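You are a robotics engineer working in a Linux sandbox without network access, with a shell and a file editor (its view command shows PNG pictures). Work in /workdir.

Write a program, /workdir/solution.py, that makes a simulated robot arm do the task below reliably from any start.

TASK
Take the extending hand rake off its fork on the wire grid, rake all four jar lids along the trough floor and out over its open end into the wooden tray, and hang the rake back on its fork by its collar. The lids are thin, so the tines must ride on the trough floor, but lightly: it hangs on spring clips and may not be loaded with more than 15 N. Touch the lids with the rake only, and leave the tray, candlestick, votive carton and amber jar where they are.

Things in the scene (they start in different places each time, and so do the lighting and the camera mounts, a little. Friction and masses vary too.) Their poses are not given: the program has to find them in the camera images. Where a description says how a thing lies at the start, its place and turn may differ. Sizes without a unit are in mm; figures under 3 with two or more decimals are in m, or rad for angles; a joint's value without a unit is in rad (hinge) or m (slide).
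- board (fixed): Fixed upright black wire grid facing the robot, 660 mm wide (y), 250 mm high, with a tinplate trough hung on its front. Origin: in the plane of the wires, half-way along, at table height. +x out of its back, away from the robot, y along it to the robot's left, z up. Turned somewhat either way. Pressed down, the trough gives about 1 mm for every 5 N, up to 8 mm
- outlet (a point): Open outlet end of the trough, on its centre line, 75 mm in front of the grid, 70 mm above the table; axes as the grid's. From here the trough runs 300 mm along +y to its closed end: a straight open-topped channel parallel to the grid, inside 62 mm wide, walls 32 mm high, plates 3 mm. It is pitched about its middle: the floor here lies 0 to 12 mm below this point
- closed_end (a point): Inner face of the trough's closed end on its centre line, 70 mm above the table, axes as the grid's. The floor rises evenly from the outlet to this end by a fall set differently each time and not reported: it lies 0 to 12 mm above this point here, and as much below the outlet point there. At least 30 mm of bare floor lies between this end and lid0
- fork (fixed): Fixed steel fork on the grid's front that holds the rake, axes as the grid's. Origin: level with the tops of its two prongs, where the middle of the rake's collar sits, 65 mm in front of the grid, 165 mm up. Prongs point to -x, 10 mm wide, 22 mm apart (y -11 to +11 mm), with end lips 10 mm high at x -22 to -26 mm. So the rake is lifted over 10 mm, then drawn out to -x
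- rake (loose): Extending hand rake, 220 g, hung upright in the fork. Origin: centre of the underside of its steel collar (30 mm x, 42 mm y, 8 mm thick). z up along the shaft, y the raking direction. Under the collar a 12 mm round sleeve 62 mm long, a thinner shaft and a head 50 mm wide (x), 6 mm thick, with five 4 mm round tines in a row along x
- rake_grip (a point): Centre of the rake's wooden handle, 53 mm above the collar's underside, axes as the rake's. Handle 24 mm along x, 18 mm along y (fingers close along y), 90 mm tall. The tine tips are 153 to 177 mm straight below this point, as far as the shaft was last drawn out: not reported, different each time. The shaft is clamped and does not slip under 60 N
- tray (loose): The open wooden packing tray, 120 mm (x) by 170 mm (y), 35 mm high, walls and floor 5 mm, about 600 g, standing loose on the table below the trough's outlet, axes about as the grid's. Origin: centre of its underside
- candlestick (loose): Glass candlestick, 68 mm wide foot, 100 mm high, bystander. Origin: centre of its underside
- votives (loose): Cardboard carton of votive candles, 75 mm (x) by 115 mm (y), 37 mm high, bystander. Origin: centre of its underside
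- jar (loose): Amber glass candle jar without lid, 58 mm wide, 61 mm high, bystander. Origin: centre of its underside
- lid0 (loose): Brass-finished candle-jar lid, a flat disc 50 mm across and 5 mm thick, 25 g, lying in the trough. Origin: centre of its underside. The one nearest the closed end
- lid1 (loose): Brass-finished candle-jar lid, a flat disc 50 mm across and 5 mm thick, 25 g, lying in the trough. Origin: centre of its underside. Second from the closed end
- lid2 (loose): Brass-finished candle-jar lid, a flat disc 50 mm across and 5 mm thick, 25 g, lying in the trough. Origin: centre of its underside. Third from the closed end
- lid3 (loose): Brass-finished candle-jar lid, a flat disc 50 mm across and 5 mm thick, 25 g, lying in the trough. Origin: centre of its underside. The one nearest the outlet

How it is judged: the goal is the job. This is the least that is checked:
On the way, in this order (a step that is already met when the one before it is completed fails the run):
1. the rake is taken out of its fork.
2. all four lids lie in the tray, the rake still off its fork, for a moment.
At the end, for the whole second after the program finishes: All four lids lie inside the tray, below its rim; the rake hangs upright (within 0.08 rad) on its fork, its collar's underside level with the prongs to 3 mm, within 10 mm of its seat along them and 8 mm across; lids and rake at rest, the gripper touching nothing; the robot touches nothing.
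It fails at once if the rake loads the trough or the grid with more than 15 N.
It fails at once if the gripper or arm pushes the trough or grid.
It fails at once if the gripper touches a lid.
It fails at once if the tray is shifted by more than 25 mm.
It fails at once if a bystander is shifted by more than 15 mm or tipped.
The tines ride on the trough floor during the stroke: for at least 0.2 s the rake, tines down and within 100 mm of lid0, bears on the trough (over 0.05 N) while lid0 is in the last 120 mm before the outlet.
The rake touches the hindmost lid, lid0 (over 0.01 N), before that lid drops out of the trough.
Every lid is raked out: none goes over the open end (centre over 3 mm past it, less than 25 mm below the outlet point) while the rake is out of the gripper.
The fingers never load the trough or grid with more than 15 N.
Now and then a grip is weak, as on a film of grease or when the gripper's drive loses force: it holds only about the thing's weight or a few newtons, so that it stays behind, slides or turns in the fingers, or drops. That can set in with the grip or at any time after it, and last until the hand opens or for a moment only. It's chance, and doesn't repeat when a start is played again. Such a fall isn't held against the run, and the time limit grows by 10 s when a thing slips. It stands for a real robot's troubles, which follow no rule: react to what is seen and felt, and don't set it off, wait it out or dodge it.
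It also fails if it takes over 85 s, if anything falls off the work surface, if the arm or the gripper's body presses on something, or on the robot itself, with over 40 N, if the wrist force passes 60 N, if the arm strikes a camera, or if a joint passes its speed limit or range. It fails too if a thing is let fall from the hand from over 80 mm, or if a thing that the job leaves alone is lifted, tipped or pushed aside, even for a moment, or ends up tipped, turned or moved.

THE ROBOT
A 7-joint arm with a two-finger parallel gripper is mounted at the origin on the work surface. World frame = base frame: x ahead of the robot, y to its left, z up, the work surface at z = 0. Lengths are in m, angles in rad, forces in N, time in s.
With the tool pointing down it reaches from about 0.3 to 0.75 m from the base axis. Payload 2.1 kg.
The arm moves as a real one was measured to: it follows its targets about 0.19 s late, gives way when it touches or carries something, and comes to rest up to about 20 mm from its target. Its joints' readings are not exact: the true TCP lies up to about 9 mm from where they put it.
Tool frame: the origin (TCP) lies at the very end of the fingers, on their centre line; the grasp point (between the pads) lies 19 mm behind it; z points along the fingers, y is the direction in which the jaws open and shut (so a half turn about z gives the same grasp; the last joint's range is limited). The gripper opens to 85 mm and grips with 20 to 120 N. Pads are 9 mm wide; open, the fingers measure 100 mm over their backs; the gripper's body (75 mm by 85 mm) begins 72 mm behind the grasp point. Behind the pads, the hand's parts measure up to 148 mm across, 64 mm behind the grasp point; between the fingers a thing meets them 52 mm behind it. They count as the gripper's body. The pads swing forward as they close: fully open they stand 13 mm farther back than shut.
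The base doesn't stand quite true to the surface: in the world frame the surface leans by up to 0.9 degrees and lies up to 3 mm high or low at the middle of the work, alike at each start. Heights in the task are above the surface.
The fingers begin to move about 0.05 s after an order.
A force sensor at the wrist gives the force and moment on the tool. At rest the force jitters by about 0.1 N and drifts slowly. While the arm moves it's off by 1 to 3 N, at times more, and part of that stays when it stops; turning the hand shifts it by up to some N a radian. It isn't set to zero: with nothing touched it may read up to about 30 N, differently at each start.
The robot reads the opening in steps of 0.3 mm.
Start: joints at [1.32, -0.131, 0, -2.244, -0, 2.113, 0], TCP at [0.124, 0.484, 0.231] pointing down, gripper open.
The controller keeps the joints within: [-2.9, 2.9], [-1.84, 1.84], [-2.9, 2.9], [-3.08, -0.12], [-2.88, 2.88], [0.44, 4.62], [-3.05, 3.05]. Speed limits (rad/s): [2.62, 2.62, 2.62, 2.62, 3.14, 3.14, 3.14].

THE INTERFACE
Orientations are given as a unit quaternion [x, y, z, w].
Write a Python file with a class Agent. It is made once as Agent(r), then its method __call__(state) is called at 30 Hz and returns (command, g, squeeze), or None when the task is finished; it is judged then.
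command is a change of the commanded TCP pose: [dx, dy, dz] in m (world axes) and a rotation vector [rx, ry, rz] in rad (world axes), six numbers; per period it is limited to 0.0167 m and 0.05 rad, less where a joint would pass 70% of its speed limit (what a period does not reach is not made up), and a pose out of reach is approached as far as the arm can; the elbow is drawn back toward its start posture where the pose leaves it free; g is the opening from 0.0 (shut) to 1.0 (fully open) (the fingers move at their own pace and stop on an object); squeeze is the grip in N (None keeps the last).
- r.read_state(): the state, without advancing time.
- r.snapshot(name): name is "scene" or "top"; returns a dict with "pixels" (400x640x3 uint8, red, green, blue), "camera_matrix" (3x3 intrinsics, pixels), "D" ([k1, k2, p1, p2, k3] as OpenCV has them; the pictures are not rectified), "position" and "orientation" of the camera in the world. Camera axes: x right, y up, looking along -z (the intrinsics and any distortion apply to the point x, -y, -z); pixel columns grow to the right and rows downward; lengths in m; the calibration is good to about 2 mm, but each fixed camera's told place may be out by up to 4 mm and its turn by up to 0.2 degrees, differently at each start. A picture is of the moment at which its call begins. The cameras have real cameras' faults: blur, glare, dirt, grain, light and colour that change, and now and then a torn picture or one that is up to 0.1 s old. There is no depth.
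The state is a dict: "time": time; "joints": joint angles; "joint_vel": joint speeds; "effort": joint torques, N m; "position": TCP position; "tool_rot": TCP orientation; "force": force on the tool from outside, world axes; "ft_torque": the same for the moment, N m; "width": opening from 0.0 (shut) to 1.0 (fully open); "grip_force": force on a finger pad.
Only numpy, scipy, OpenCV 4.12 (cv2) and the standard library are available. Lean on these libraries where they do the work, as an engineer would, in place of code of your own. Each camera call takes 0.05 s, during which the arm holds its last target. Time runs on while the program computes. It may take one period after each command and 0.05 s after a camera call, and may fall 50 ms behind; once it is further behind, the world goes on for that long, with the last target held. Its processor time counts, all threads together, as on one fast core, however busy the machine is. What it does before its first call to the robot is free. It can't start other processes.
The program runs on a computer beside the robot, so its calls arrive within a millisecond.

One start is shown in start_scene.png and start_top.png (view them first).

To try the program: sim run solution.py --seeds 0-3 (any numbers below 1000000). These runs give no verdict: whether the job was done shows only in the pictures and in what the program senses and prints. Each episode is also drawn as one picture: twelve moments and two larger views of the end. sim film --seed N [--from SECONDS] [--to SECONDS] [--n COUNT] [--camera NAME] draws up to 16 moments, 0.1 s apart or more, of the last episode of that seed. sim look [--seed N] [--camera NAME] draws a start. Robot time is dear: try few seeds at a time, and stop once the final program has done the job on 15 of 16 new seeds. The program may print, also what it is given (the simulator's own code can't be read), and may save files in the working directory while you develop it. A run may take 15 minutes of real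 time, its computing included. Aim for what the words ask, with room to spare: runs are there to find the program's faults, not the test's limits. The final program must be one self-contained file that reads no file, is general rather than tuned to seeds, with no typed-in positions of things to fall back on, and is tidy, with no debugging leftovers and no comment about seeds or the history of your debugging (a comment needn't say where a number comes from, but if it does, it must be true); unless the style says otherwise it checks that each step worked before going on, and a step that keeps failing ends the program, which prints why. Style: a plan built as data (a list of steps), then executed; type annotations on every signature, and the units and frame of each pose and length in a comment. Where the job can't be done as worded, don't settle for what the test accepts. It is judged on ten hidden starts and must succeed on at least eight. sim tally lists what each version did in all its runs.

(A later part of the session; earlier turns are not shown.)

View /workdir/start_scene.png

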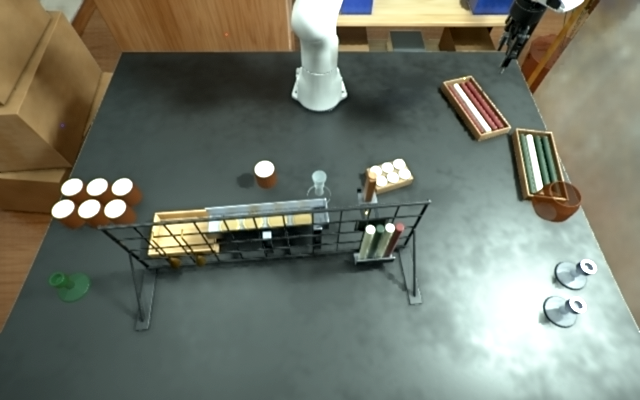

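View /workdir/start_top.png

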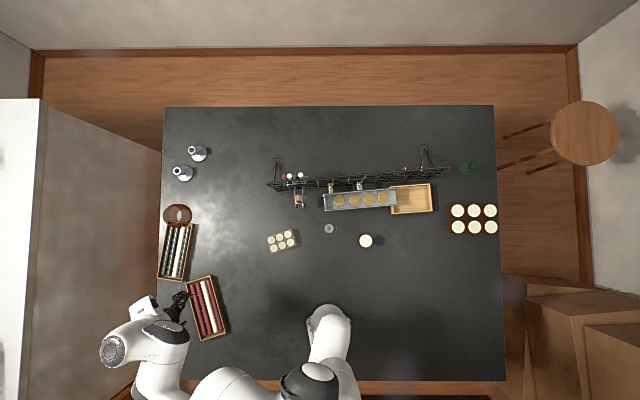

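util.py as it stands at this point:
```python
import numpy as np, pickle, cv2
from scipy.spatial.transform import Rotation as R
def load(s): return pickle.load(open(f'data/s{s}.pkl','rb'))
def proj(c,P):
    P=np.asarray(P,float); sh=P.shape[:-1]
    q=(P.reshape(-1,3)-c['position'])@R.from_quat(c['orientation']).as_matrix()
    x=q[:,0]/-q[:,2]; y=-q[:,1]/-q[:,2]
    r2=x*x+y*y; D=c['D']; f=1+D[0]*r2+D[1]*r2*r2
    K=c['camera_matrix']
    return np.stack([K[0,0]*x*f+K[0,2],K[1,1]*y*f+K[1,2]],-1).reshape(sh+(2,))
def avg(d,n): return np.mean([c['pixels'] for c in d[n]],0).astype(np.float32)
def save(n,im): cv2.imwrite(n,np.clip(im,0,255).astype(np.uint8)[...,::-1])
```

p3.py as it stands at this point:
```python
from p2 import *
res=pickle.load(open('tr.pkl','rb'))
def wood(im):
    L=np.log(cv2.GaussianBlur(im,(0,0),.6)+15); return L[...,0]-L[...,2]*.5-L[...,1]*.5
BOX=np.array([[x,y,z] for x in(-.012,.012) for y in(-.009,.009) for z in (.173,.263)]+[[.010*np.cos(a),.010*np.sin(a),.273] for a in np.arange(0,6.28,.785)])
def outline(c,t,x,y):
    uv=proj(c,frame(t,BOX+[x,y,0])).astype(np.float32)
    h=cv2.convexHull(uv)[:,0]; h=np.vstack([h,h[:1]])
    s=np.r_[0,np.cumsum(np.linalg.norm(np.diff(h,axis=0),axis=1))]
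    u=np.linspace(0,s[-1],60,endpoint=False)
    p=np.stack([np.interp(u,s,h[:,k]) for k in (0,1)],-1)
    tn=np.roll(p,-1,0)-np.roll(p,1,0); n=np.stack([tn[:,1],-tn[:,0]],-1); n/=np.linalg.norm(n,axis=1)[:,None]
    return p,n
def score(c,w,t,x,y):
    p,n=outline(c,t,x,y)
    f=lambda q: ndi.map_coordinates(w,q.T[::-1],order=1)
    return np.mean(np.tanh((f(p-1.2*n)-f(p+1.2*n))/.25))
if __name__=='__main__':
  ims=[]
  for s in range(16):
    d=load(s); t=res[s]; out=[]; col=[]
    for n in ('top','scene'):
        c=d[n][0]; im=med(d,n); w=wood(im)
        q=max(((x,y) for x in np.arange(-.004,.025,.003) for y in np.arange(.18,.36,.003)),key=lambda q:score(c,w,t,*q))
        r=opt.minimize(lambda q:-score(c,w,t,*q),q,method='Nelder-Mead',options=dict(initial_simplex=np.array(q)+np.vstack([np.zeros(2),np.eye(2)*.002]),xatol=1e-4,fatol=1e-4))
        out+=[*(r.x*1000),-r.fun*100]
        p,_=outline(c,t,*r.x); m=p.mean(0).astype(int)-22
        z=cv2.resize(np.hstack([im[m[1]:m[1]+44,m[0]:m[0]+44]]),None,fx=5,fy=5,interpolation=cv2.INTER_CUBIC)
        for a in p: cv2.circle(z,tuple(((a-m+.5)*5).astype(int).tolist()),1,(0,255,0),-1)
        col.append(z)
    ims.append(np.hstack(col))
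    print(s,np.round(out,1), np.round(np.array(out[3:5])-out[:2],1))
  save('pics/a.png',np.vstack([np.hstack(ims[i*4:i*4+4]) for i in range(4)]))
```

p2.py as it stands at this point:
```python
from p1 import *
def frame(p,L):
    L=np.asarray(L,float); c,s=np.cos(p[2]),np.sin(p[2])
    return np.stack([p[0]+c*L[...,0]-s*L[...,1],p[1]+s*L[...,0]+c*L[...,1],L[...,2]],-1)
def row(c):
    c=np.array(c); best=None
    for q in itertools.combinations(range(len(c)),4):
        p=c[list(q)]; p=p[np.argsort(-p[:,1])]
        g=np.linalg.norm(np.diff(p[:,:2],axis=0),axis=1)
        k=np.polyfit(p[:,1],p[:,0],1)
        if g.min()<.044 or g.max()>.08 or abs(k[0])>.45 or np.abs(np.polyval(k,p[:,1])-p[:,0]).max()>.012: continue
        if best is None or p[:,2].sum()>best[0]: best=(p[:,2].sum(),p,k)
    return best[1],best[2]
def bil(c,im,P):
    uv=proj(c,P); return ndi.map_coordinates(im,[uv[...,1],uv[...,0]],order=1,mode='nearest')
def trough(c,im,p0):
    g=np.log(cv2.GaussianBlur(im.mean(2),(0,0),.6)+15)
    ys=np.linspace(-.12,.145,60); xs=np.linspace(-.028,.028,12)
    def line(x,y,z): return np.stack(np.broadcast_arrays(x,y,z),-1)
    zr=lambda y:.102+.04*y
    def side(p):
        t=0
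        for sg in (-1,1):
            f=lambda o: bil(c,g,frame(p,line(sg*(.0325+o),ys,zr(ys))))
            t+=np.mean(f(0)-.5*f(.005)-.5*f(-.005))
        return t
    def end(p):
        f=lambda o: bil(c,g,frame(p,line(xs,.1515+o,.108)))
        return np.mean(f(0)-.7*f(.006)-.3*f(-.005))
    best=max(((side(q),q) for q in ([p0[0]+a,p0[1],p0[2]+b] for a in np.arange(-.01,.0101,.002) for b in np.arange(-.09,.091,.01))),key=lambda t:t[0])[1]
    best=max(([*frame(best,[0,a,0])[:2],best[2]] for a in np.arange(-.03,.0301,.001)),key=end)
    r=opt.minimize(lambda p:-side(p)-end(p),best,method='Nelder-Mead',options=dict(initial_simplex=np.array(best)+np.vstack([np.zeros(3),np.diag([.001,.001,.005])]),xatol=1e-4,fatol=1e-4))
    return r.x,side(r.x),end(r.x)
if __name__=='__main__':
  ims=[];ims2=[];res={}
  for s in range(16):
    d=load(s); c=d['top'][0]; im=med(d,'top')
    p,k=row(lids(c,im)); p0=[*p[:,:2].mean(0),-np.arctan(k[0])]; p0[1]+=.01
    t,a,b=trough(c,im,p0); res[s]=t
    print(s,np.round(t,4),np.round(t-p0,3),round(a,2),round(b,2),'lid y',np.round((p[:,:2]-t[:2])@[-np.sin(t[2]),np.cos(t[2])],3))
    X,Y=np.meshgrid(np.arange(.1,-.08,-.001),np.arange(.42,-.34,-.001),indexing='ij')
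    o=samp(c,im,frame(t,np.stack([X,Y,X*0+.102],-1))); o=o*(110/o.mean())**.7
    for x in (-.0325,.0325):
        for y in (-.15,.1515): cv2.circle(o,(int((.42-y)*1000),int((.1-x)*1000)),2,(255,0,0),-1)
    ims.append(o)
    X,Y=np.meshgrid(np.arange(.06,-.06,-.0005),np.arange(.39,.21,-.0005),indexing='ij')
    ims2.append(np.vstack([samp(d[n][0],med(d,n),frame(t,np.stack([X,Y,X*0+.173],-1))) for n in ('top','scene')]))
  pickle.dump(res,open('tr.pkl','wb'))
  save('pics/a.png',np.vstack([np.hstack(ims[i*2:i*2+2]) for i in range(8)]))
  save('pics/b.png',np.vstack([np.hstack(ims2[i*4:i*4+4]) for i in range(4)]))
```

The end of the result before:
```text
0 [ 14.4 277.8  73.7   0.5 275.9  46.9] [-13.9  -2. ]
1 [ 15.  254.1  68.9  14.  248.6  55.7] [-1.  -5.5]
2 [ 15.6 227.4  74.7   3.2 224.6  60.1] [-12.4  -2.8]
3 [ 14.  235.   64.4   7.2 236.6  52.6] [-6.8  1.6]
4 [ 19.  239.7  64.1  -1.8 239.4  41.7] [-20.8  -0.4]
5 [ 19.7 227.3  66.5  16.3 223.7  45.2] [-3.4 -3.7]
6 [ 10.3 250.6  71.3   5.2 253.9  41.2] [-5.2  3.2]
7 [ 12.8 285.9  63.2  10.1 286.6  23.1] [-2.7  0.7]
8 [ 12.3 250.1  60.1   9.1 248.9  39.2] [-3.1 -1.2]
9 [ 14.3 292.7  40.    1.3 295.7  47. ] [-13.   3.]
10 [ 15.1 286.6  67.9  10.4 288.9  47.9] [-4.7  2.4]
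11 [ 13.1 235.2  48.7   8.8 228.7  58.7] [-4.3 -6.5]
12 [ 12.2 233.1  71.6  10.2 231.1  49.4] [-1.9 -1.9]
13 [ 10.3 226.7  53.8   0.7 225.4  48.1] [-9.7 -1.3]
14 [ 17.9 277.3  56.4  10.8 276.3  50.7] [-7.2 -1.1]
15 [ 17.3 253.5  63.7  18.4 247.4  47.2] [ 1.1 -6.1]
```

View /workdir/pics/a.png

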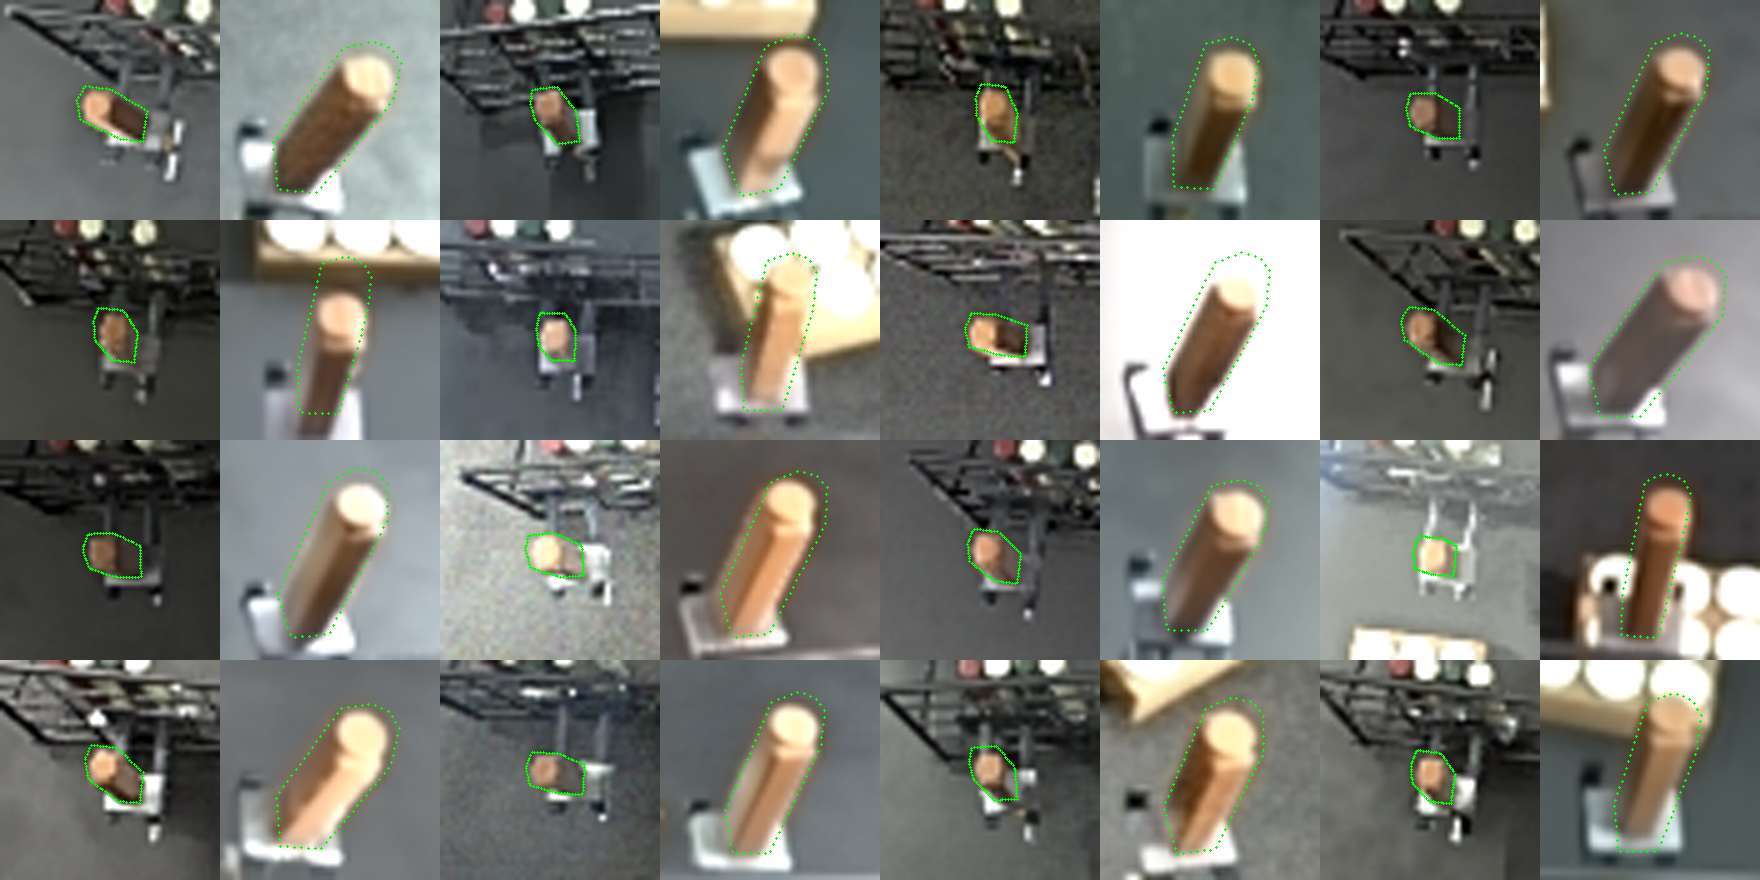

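```bash
cd /workdir; cat > p4.py <<'E'
import p3
from p3 import *
def wood(im):
    L=cv2.GaussianBlur(im,(0,0),.5); return L[...,0]-L[...,2]
def score(c,w,t,x,y):
    p,n=outline(c,t,x,y)
    f=lambda q: ndi.map_coordinates(w,q.T[::-1],order=1)
    return np.mean(np.arcsinh((f(p-.8*n)-f(p+.8*n))/10))
D={s:load(s) for s in range(16)}
W={(s,n):wood(med(D[s],n)) for s in D for n in ('top','scene')}
init={}
def go(hx,hy,top,kr,show=False):
  p3.BOX=np.array([[x,y,z] for x in(-hx,hx) for y in(-hy,hy) for z in (.173,top-.008)]+[[kr*np.cos(a),kr*np.sin(a),top] for a in np.arange(0,6.28,.785)])
  O=[];ims=[]
  for s in range(16):
    d=D[s]; t=res[s]; out=[]; col=[]
    for n in ('top','scene'):
        c=d[n][0]; w=W[s,n]
        if (s,n) not in init: init[s,n]=max(((x,y) for x in np.arange(-.004,.025,.003) for y in np.arange(.18,.36,.003)),key=lambda q:score(c,w,t,*q))
        q=init[s,n]
        r=opt.minimize(lambda q:-score(c,w,t,*q),q,method='Nelder-Mead',options=dict(initial_simplex=np.array(q)+np.vstack([np.zeros(2),np.eye(2)*.002]),xatol=1e-4,fatol=1e-4))
        out+=[*(r.x*1000),-r.fun*100]
    O.append(out)
    if show: print(s,np.round(out,1), np.round(np.array(out[3:5])-out[:2],1))
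  O=np.array(O); print(hx,hy,top,kr,O.mean(0).round(1),O.std(0).round(1))
go(.012,.009,.263,.009,True)
for a in [(.012,.009,.267,.009),(.012,.009,.271,.009),(.012,.009,.259,.009),(.010,.008,.263,.009),(.010,.007,.267,.009),(.010,.007,.271,.009)]: go(*a)
E
python3 p4.py
```

```text
0 [ 13.6 278.  178.2  -1.6 277.2 128.9] [-15.2  -0.7]
1 [ 15.1 254.6 154.9  14.7 247.4 148.9] [-0.4 -7.2]
2 [ 13.8 226.5 183.3   2.4 226.8 138.4] [-11.4   0.3]
3 [ 12.9 235.2 127.7   5.4 238.3 115.1] [-7.5  3.1]
4 [ 17.3 238.6 138.6   8.8 239.2 122.4] [-8.4  0.6]
5 [ 18.2 227.7 164.   11.6 225.3 145.6] [-6.6 -2.5]
6 [  7.9 251.3 176.7   9.1 252.  146.1] [1.2 0.7]
7 [ 11.5 286.4 130.9   6.5 287.9  69.7] [-5.   1.5]
8 [ 11.4 250.4 117.3   6.2 253.4 119. ] [-5.2  3. ]
9 [ 15.2 294.  144.6  -3.6 296.2 159.1] [-18.8   2.2]
10 [ 14.5 286.7 166.9   7.  291.5 127.3] [-7.5  4.8]
11 [ 13.4 236.1 167.8   7.  230.8 154.2] [-6.4 -5.3]
12 [ 11.2 232.6 174.4   7.3 232.6 151. ] [-3.9 -0. ]
13 [ 10.3 227.1 130.5  -3.1 227.5 152.2] [-13.4   0.4]
14 [ 16.5 277.9 135.    8.4 277.  147.1] [-8.2 -0.9]
15 [ 15.5 252.7 154.4  10.8 249.1 129.2] [-4.7 -3.6]
0.012 0.009 0.263 0.009 [ 13.6 253.5 152.8   6.1 253.3 134.6] [ 2.6 22.9 20.3  5.  24.  21.3]
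0.012 0.009 0.267 0.009 [ 13.2 252.8 151.6   7.9 252.2 132.6] [ 2.5 22.8 20.5  4.9 23.8 21.5]
0.012 0.009 0.271 0.009 [ 12.7 252.1 150.1   9.9 251.  129.2] [ 2.5 22.7 20.6  4.9 23.4 21.8]
0.012 0.009 0.259 0.009 [ 14.1 254.2 153.9   4.1 254.5 135.1] [ 2.7 23.1 20.2  5.2 24.3 21.2]
0.01 0.008 0.263 0.009 [ 14.  254.3 159.3   6.3 253.6 138.8] [ 2.9 23.  19.7  5.  24.  21.3]
0.01 0.007 0.267 0.009 [ 13.5 253.6 160.2   8.3 252.3 137.6] [ 2.8 22.8 19.9  4.7 23.9 21. ]
0.01 0.007 0.271 0.009 [ 13.  252.8 159.6  10.3 251.1 136.9] [ 2.8 22.7 19.9  4.5 23.6 20.8]
```

```bash
cd /workdir; cat > e1.py <<'E'
import numpy as np, pickle
from scipy.spatial.transform import Rotation as R
T={41224:(0,[0.5484,0.0598,-0.1178],.278),39738:(1,[0.6279,-0.0617,0.1088],.252)}
class Agent:
    def __init__(s,r): s.r=r; s.g=s.run(); s.log=[]; s.pics=[]
    def __call__(s,st):
        s.st=st
        o=next(s.g,None)
        if o is None: pickle.dump((s.log,s.pics),open(f'data/e1_{s.seed}.pkl','wb')); return None
        s.log.append(dict(st,cmd=s.c.copy())); return o
    def mv(s,p,T,rot=None,hold=0):
        p0=s.c.copy(); n=int(T*30); rv=np.zeros(3) if rot is None else (rot*s.R.inv()).as_rotvec(); u0=0
        for i in range(n):
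            u=(i+1)/n; u=u**3*(10-15*u+6*u*u); d=p0+(p-p0)*u-s.c; s.c=s.c+d
            yield np.r_[d,rv*(u-u0)],s.w,40; u0=u
        if rot is not None: s.R=rot
        for i in range(int(hold*30)): yield np.zeros(6),s.w,40
    def run(s):
        s.seed,t,fy=T[int(s.r.snapshot('top')['position'][0]*1e5)]
        s.c=s.st['position'].copy(); s.R=R.from_quat(s.st['tool_rot']); s.w=1.
        B=R.from_euler('z',t[2]); F=B.apply([.01,fy,0])+[t[0],t[1],0]
        rot=B*R.from_euler('x',np.pi)
        yield from s.mv(s.c+[0,0,.12],1.)
        H=F+[0,0,.31]
        yield from s.mv(H,2.5,rot,1.5)
        print('err',s.st['position']-H,(R.from_quat(s.st['tool_rot'])*rot.inv()).as_rotvec())
        for w in (1.,.5,0.):
            s.w=w
            yield from s.mv(s.c,.1,None,.8)
            s.pics.append((s.st,[s.r.snapshot('scene') for i in range(3)],s.r.snapshot('top')))
        for ax in range(3):
            e=np.eye(3)[ax]*(-1 if ax==0 else 1)
            yield from s.mv(H+e*.02,2,None,.7)
            yield from s.mv(H,2,None,.7)
        yield from s.mv(H+[0,-.25,0],4,None,1)
        print('err',s.st['position']-s.c,(R.from_quat(s.st['tool_rot'])*rot.inv()).as_rotvec())
        s.pics.append((s.st,[s.r.snapshot('scene') for i in range(3)],s.r.snapshot('top')))
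E
cat >> util.py <<'E'
def plot(name,t,panels,W=1600,H=220,marks=()):
    im=np.full((H*len(panels),W,3),255,np.uint8); t=np.asarray(t)
    X=lambda v:(60+(v-t[0])/(t[-1]-t[0])*(W-70))
    for k,(lab,Y) in enumerate(panels):
        Y=np.asarray(Y).reshape(len(t),-1); lo,hi=Y.min(),Y.max()+1e-9; f=lambda v:k*H+H-15-(v-lo)/(hi-lo)*(H-30)
        for v in np.linspace(lo,hi,5):
            cv2.line(im,(60,int(f(v))),(W,int(f(v))),(225,)*3); cv2.putText(im,'%.4g'%v,(2,int(f(v))),0,.4,(0,0,0))
        for v in np.arange(np.ceil(t[0]),t[-1],max(1,int((t[-1]-t[0])/30))):
            cv2.line(im,(int(X(v)),k*H),(int(X(v)),k*H+H),(235,)*3); cv2.putText(im,'%d'%v,(int(X(v)),k*H+H-2),0,.35,(0,0,0))
        for j in range(Y.shape[1]): cv2.polylines(im,[np.stack([X(t),f(Y[:,j])],1).astype(np.int32)],False,[(0,0,220),(0,160,0),(220,0,0),(140,140,255),(120,220,120),(255,160,140),(0,0,0)][j],1,cv2.LINE_AA)
        cv2.putText(im,lab,(70,k*H+14),0,.5,(0,0,0))
    cv2.imwrite(name,im)
E
sim run e1.py --seeds 0-1; python3 - <<'E'
from util import *
L,P=pickle.load(open('data/e1_0.pkl','rb'))
g=lambda k:np.array([l[k] for l in L]); t=g('time'); m=t>4
rv=(R.from_quat(g('tool_rot'))*(R.from_euler('z',-.1178)*R.from_euler('x',np.pi)).inv()).as_rotvec()
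H=g('cmd')[m][0]
plot('pics/a.png',t[m],[('pos',np.clip(np.c_[g('position')-H,g('cmd')-H][m],-.03,.03)*1e3),('err',(g('position')-g('cmd'))[m]*1e3),('rot',rv[m]),('F',(g('force')-g('force')[m][0])[m]),('T',(g('ft_torque')-g('ft_torque')[m][0])[m]),('w',g('width')[m])],H=260)
rows=[]
for s in (0,1):
  L,P=pickle.load(open(f'data/e1_{s}.pkl','rb')); row=[]
  for st,sc,tp in P:
    im=np.mean([c['pixels'] for c in sc],0); uv=proj(sc[0],st['position']); o=uv.astype(int)-[45,55]
    z=cv2.resize(im[o[1]:o[1]+100,o[0]:o[0]+90],None,fx=5,fy=5,interpolation=cv2.INTER_CUBIC)
    cv2.circle(z,tuple(((uv-o+.5)*5).astype(int).tolist()),3,(255,0,0),-1); row.append(z)
  rows.append(np.hstack(row))
rows.append(cv2.resize(np.hstack([P[0][2]['pixels'],P[0][1][0]['pixels']]),(1800,562)))
save('pics/b.png',np.vstack(rows))
E
```

View /workdir/pics/a.png

View /workdir/pics/b.png

```text
seed 0: ran (31.05 s)
  peaks (forces smoothed over 0.04 s; joint_speed as a share of its limit): {'wrist_N': 1.27, 'joint_speed': 0.24}
  printed:
    err [ 0.00105067  0.002824   -0.00469937] [ 0.01230548 -0.00993408  0.01946642]
    err [ 0.00327025  0.00158988 -0.00225529] [-0.00557683  0.0190676  -0.01413823]
seed 1: ran (31.05 s)
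  peaks (forces smoothed over 0.04 s; joint_speed as a share of its limit): {'wrist_N': 1.27, 'joint_speed': 0.23}
  printed:
    err [ 0.00169578  0.00312269 -0.00516966] [ 0.01523494 -0.01222148  0.01896908]
    err [ 0.00086855  0.00031449 -0.00238489] [-0.0018831   0.01901533 -0.01285054]
seed 0 drawn, picture: /workdir/pics/film_20_0.png
seed 1 drawn, picture: /workdir/pics/film_20_1.png
2 run
```

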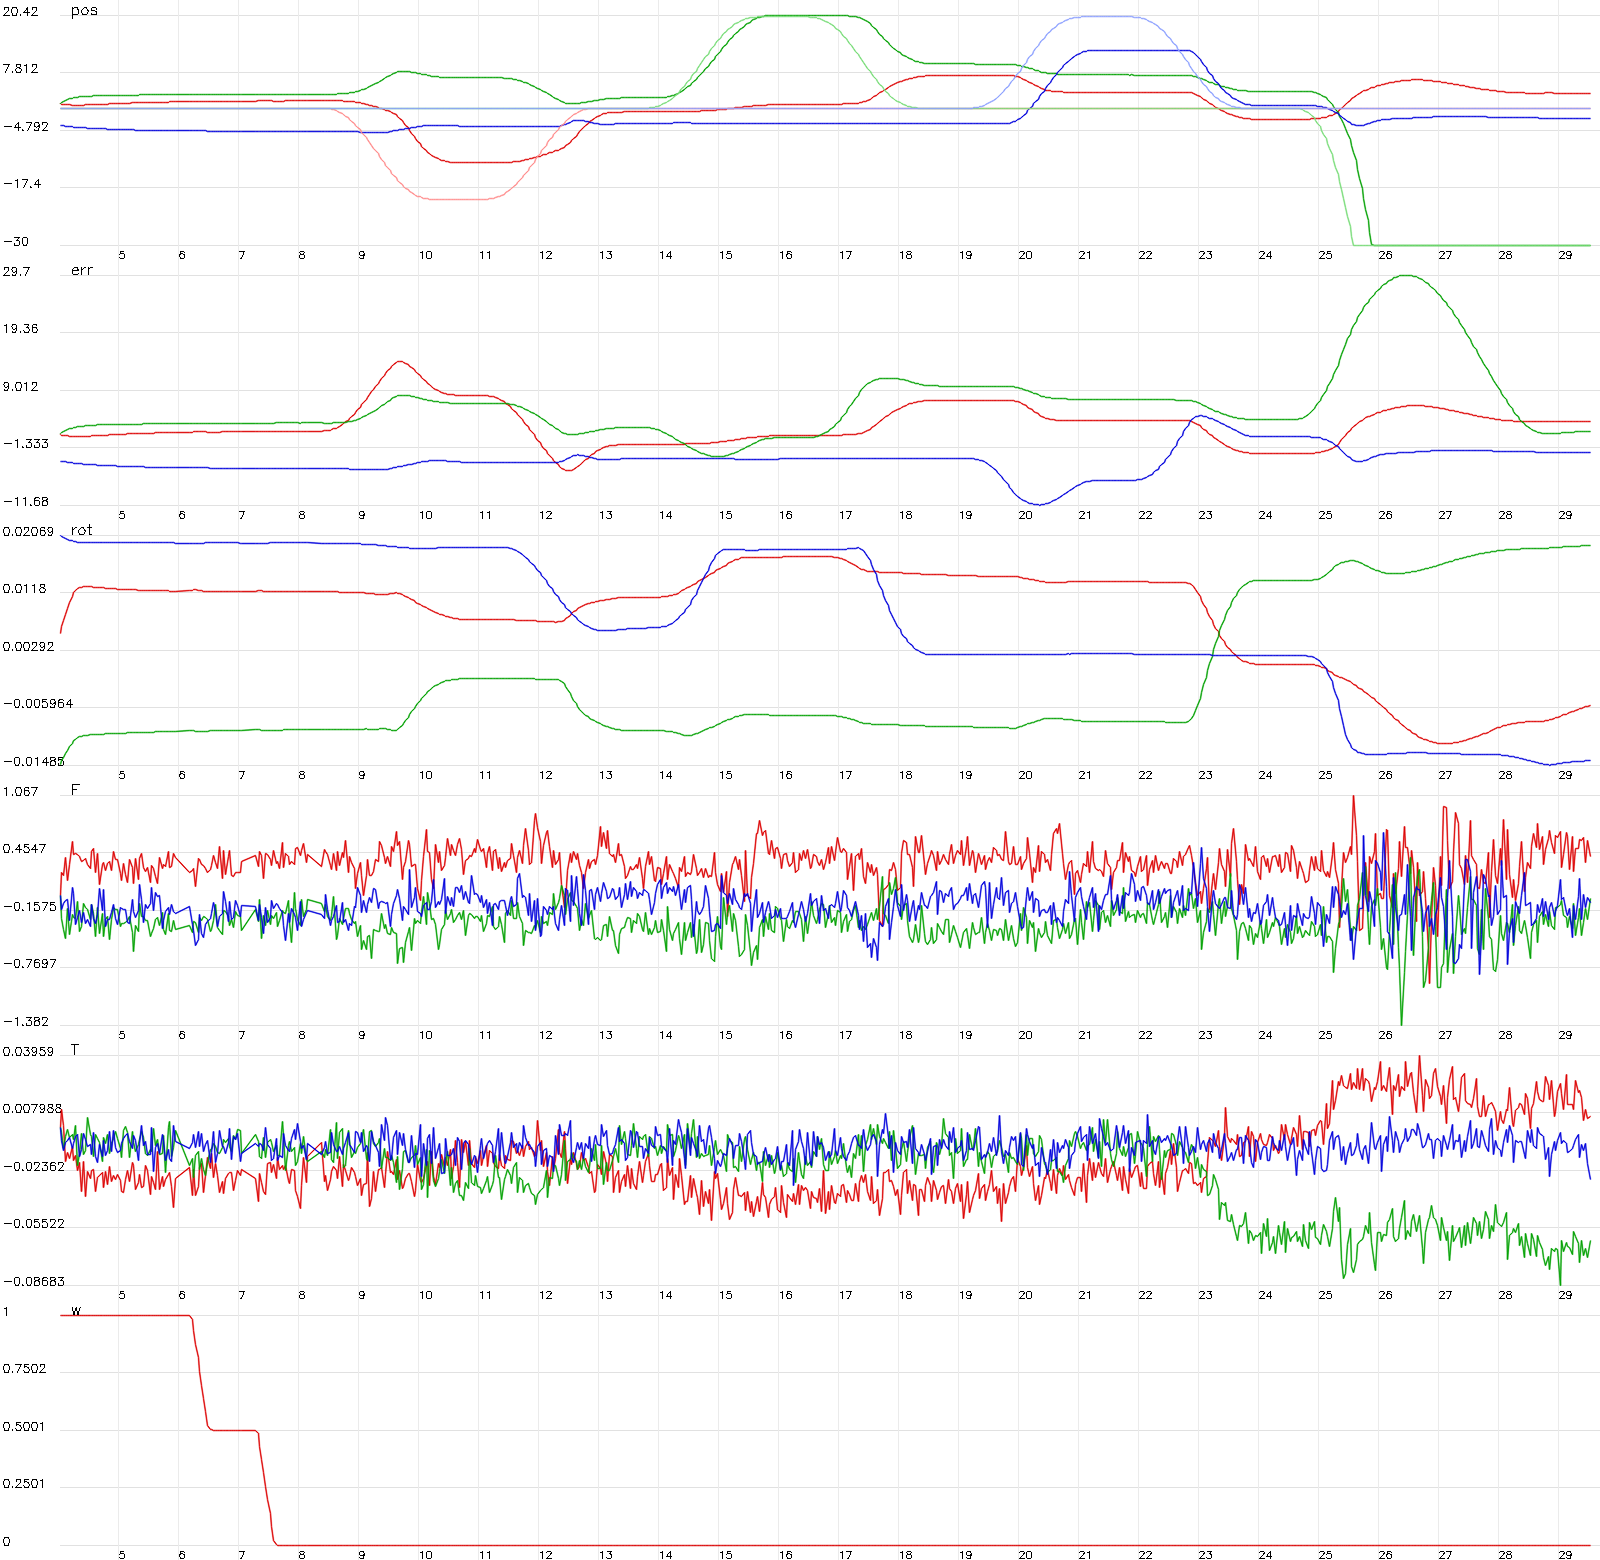

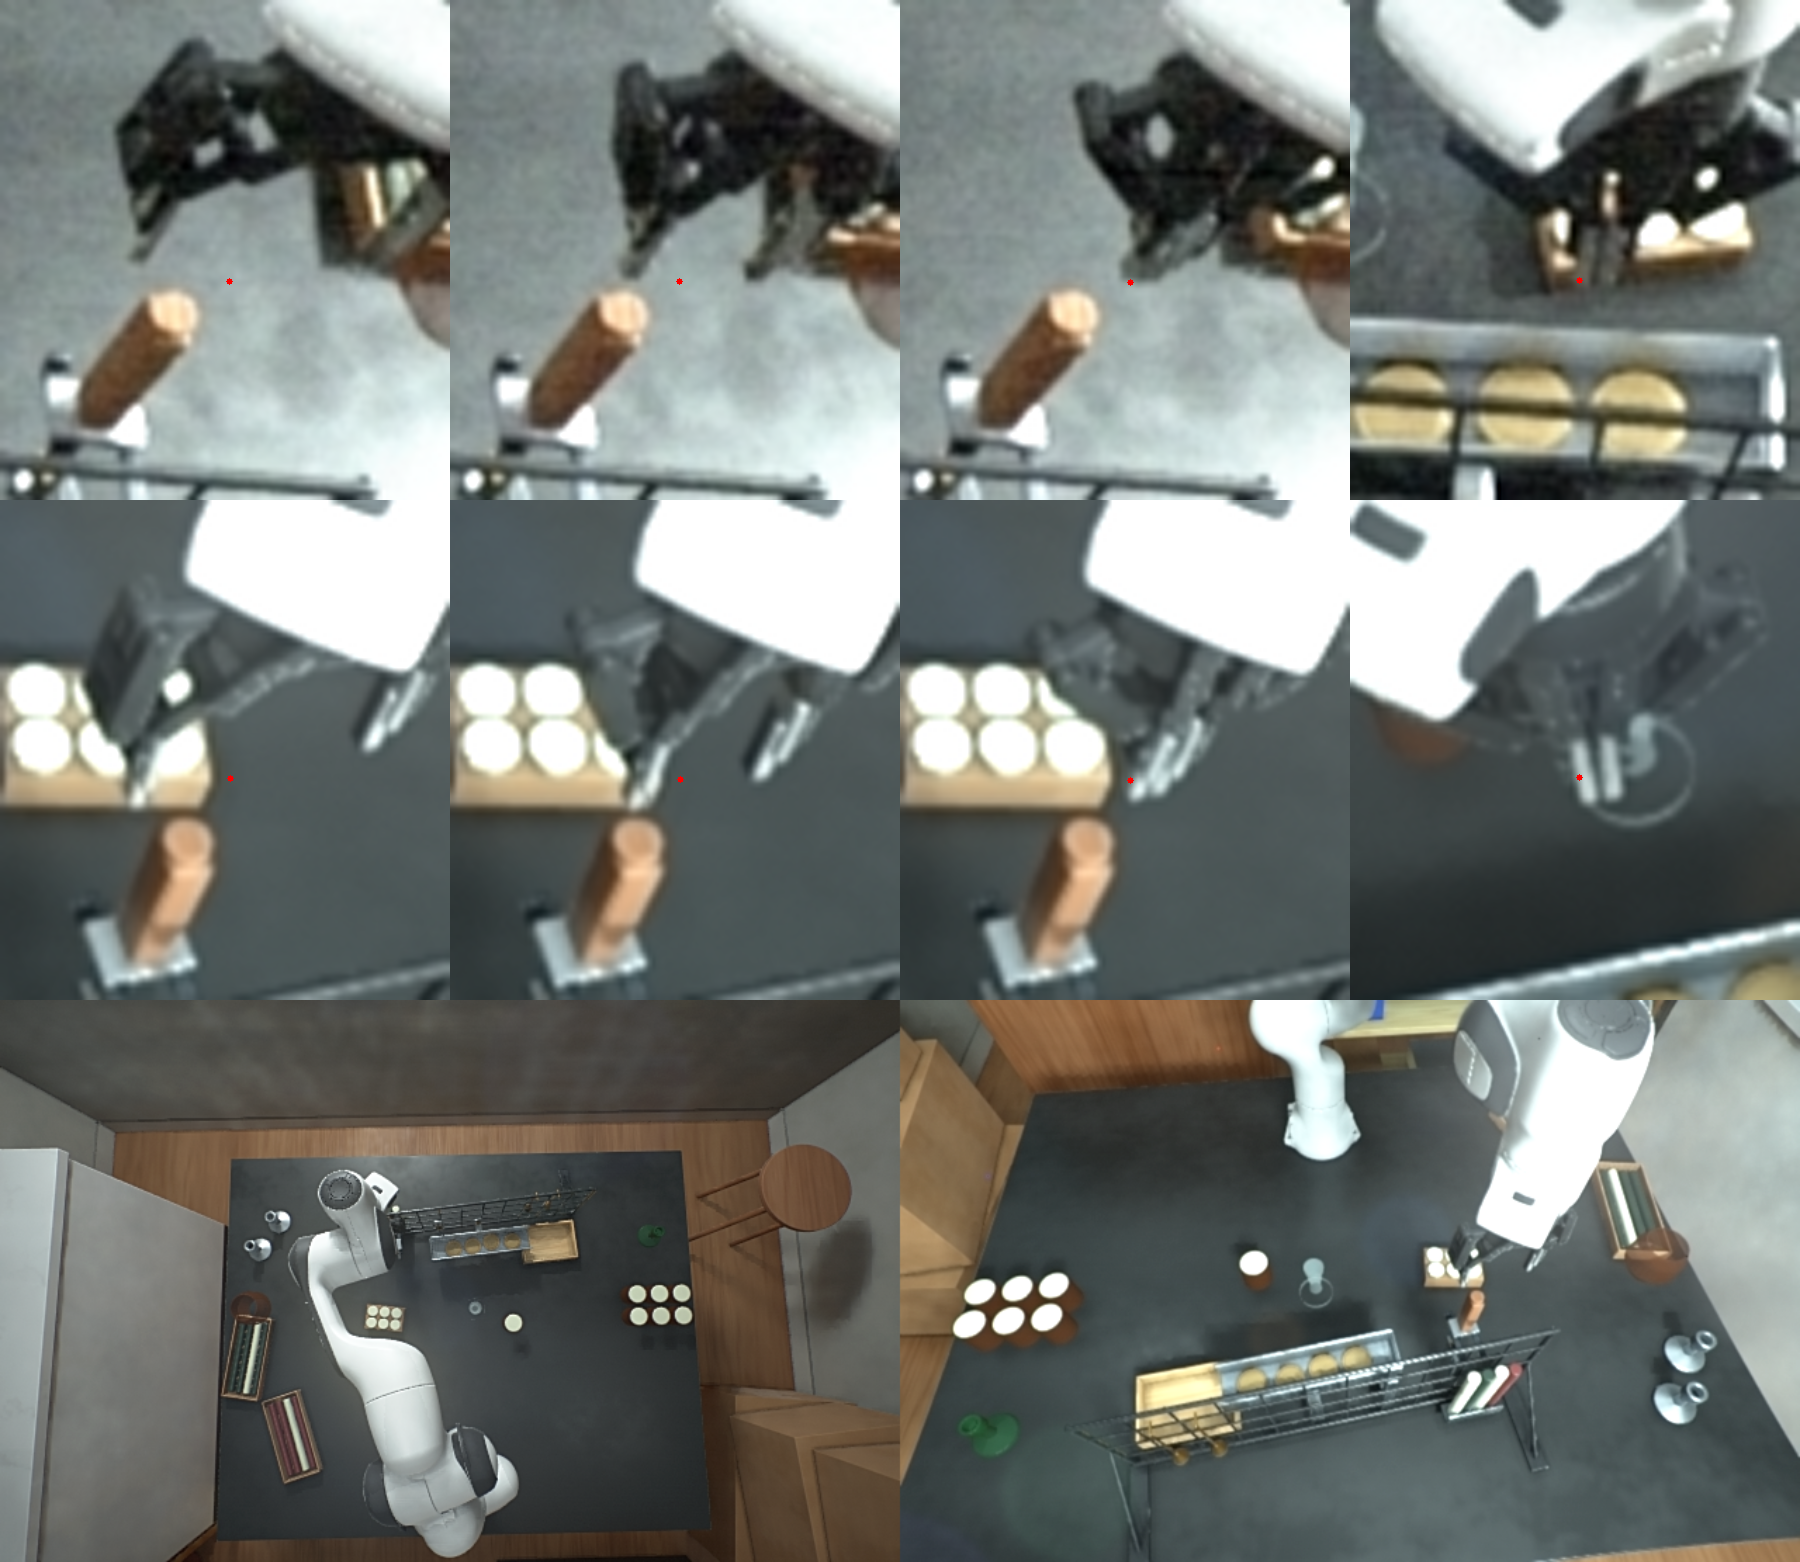

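```bash
cd /workdir; cat > e2.py <<'E'
import numpy as np, pickle
from scipy.spatial.transform import Rotation as R
class Agent:
    def __init__(s,r): s.r=r; s.g=s.run(); s.log=[]; s.u=np.zeros(6); s.I=np.zeros(6); s.kp=s.ki=s.ff=0; s.k=0; s.dith=0
    def __call__(s,st):
        s.st=st
        o=next(s.g,None)
        if o is None: pickle.dump(s.log,open('data/e2.pkl','wb')); return None
        e=np.r_[s.c-st['position'],(s.R*R.from_quat(st['tool_rot']).inv()).as_rotvec()]
        s.I+=s.ki*e/30
        u=s.kp*e+s.I+s.ff*o*30
        d=o+u-s.u; s.u=u
        s.log.append(dict(st,cmd=s.c.copy(),e=e,u=u)); return d,1.,40
    def mv(s,p,T,rot=None,hold=0):
        p0=s.c.copy(); n=int(T*30); rv=np.zeros(3) if rot is None else (rot*s.R.inv()).as_rotvec(); u0=0
        for i in range(n):
            u=(i+1)/n; u=u**3*(10-15*u+6*u*u); d=p0+(p-p0)*u-s.c; s.c=s.c+d; s.R=R.from_rotvec(rv*(u-u0))*s.R
            yield np.r_[d,rv*(u-u0)]; u0=u
        for i in range(int(hold*30)): yield np.zeros(6)
    def run(s):
        s.c=s.st['position'].copy(); s.R=R.from_quat(s.st['tool_rot'])
        H=np.array([.55,.25,.33])
        yield from s.mv(s.c+[0,0,.1],.7)
        yield from s.mv(H,2,R.from_euler('x',np.pi),.5)
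        for ax in (1,2):
          for sg in (1,1,-1,-1):
            s.c=s.c+np.eye(3)[ax]*.015*sg
            yield np.eye(6)[ax]*.015*sg
            yield from s.mv(s.c,0,None,.6)
        for s.kp,s.ki in ((1,5),(2,10),(3,16)):
          s.ff=.17
          for ax in range(3):
            e=np.eye(3)[ax]
            yield from s.mv(H+e*.015,1,None,.5)
            yield from s.mv(H,1,None,.5)
E
sim run e2.py --seeds 0; python3 - <<'E'
from util import *
L=pickle.load(open('data/e2.pkl','rb'))
g=lambda k:np.array([l[k] for l in L]); t=g('time'); m=t>3.1
H=np.array([.55,.25,.33])
e=g('e'); e[t<8.3]=0
plot('pics/a.png',t[m],[('pos',np.c_[g('position')-H,g('cmd')-H][m]*1e3),('err',e[m,:3]*1e3),('rot',e[m,3:]),('u',g('u')[m,:3]*1e3),('F',(g('force')-g('force')[m][0])[m])],H=260,W=1900)
c=g('cmd');p=g('position')
for i in np.where(np.abs(np.diff(c,axis=0)).max(1)>.014)[0]:
    if t[i]>3:
        ax=np.abs(c[i+1]-c[i]).argmax(); print(ax,np.round((p[i+1:i+16,ax]-p[i+1,ax])*1e3,1))
E
```

View /workdir/pics/a.png

```text
seed 0: ran (36.57 s)
  peaks (forces smoothed over 0.04 s; joint_speed as a share of its limit): {'wrist_N': 10.2, 'joint_speed': 0.58}
seed 0 drawn, picture: /workdir/pics/film_21_0.png
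1 run
1 [ 0.   0.   0.1  0.4  1.4  3.2  5.5  8.  10.4 12.5 14.2 15.6 16.4 16.9
 17.1]
1 [ 0.  -0.3 -0.5 -0.3  0.6  2.5  4.9  7.5 10.  12.2 14.  15.4 16.3 16.9
 17.1]
1 [  0.   -0.3  -0.5  -0.9  -1.9  -3.6  -5.5  -7.5  -9.3 -10.8 -12.  -12.8
 -13.3 -13.5 -13.4]
1 [  0.    0.3   0.6   0.4  -0.5  -2.2  -4.3  -6.4  -8.5 -10.3 -11.8 -12.9
 -13.5 -13.9 -13.9]
2 [ 0.  -0.  -0.   0.1  0.6  1.7  3.2  5.   6.7  8.4  9.8 11.  12.  12.7
 13.1]
2 [ 0.  -0.  -0.   0.2  1.   2.7  4.8  7.   9.1 10.9 12.4 13.4 14.2 14.6
 14.7]
2 [ 0.  -0.  -0.  -0.1 -0.7 -1.7 -3.1 -4.5 -5.7 -6.8 -7.6 -8.2 -8.6 -8.9
 -8.9]
2 [  0.   -0.   -0.   -0.3  -1.3  -3.1  -5.4  -7.7  -9.8 -11.6 -13.1 -14.2
 -14.9 -15.3 -15.5]
```

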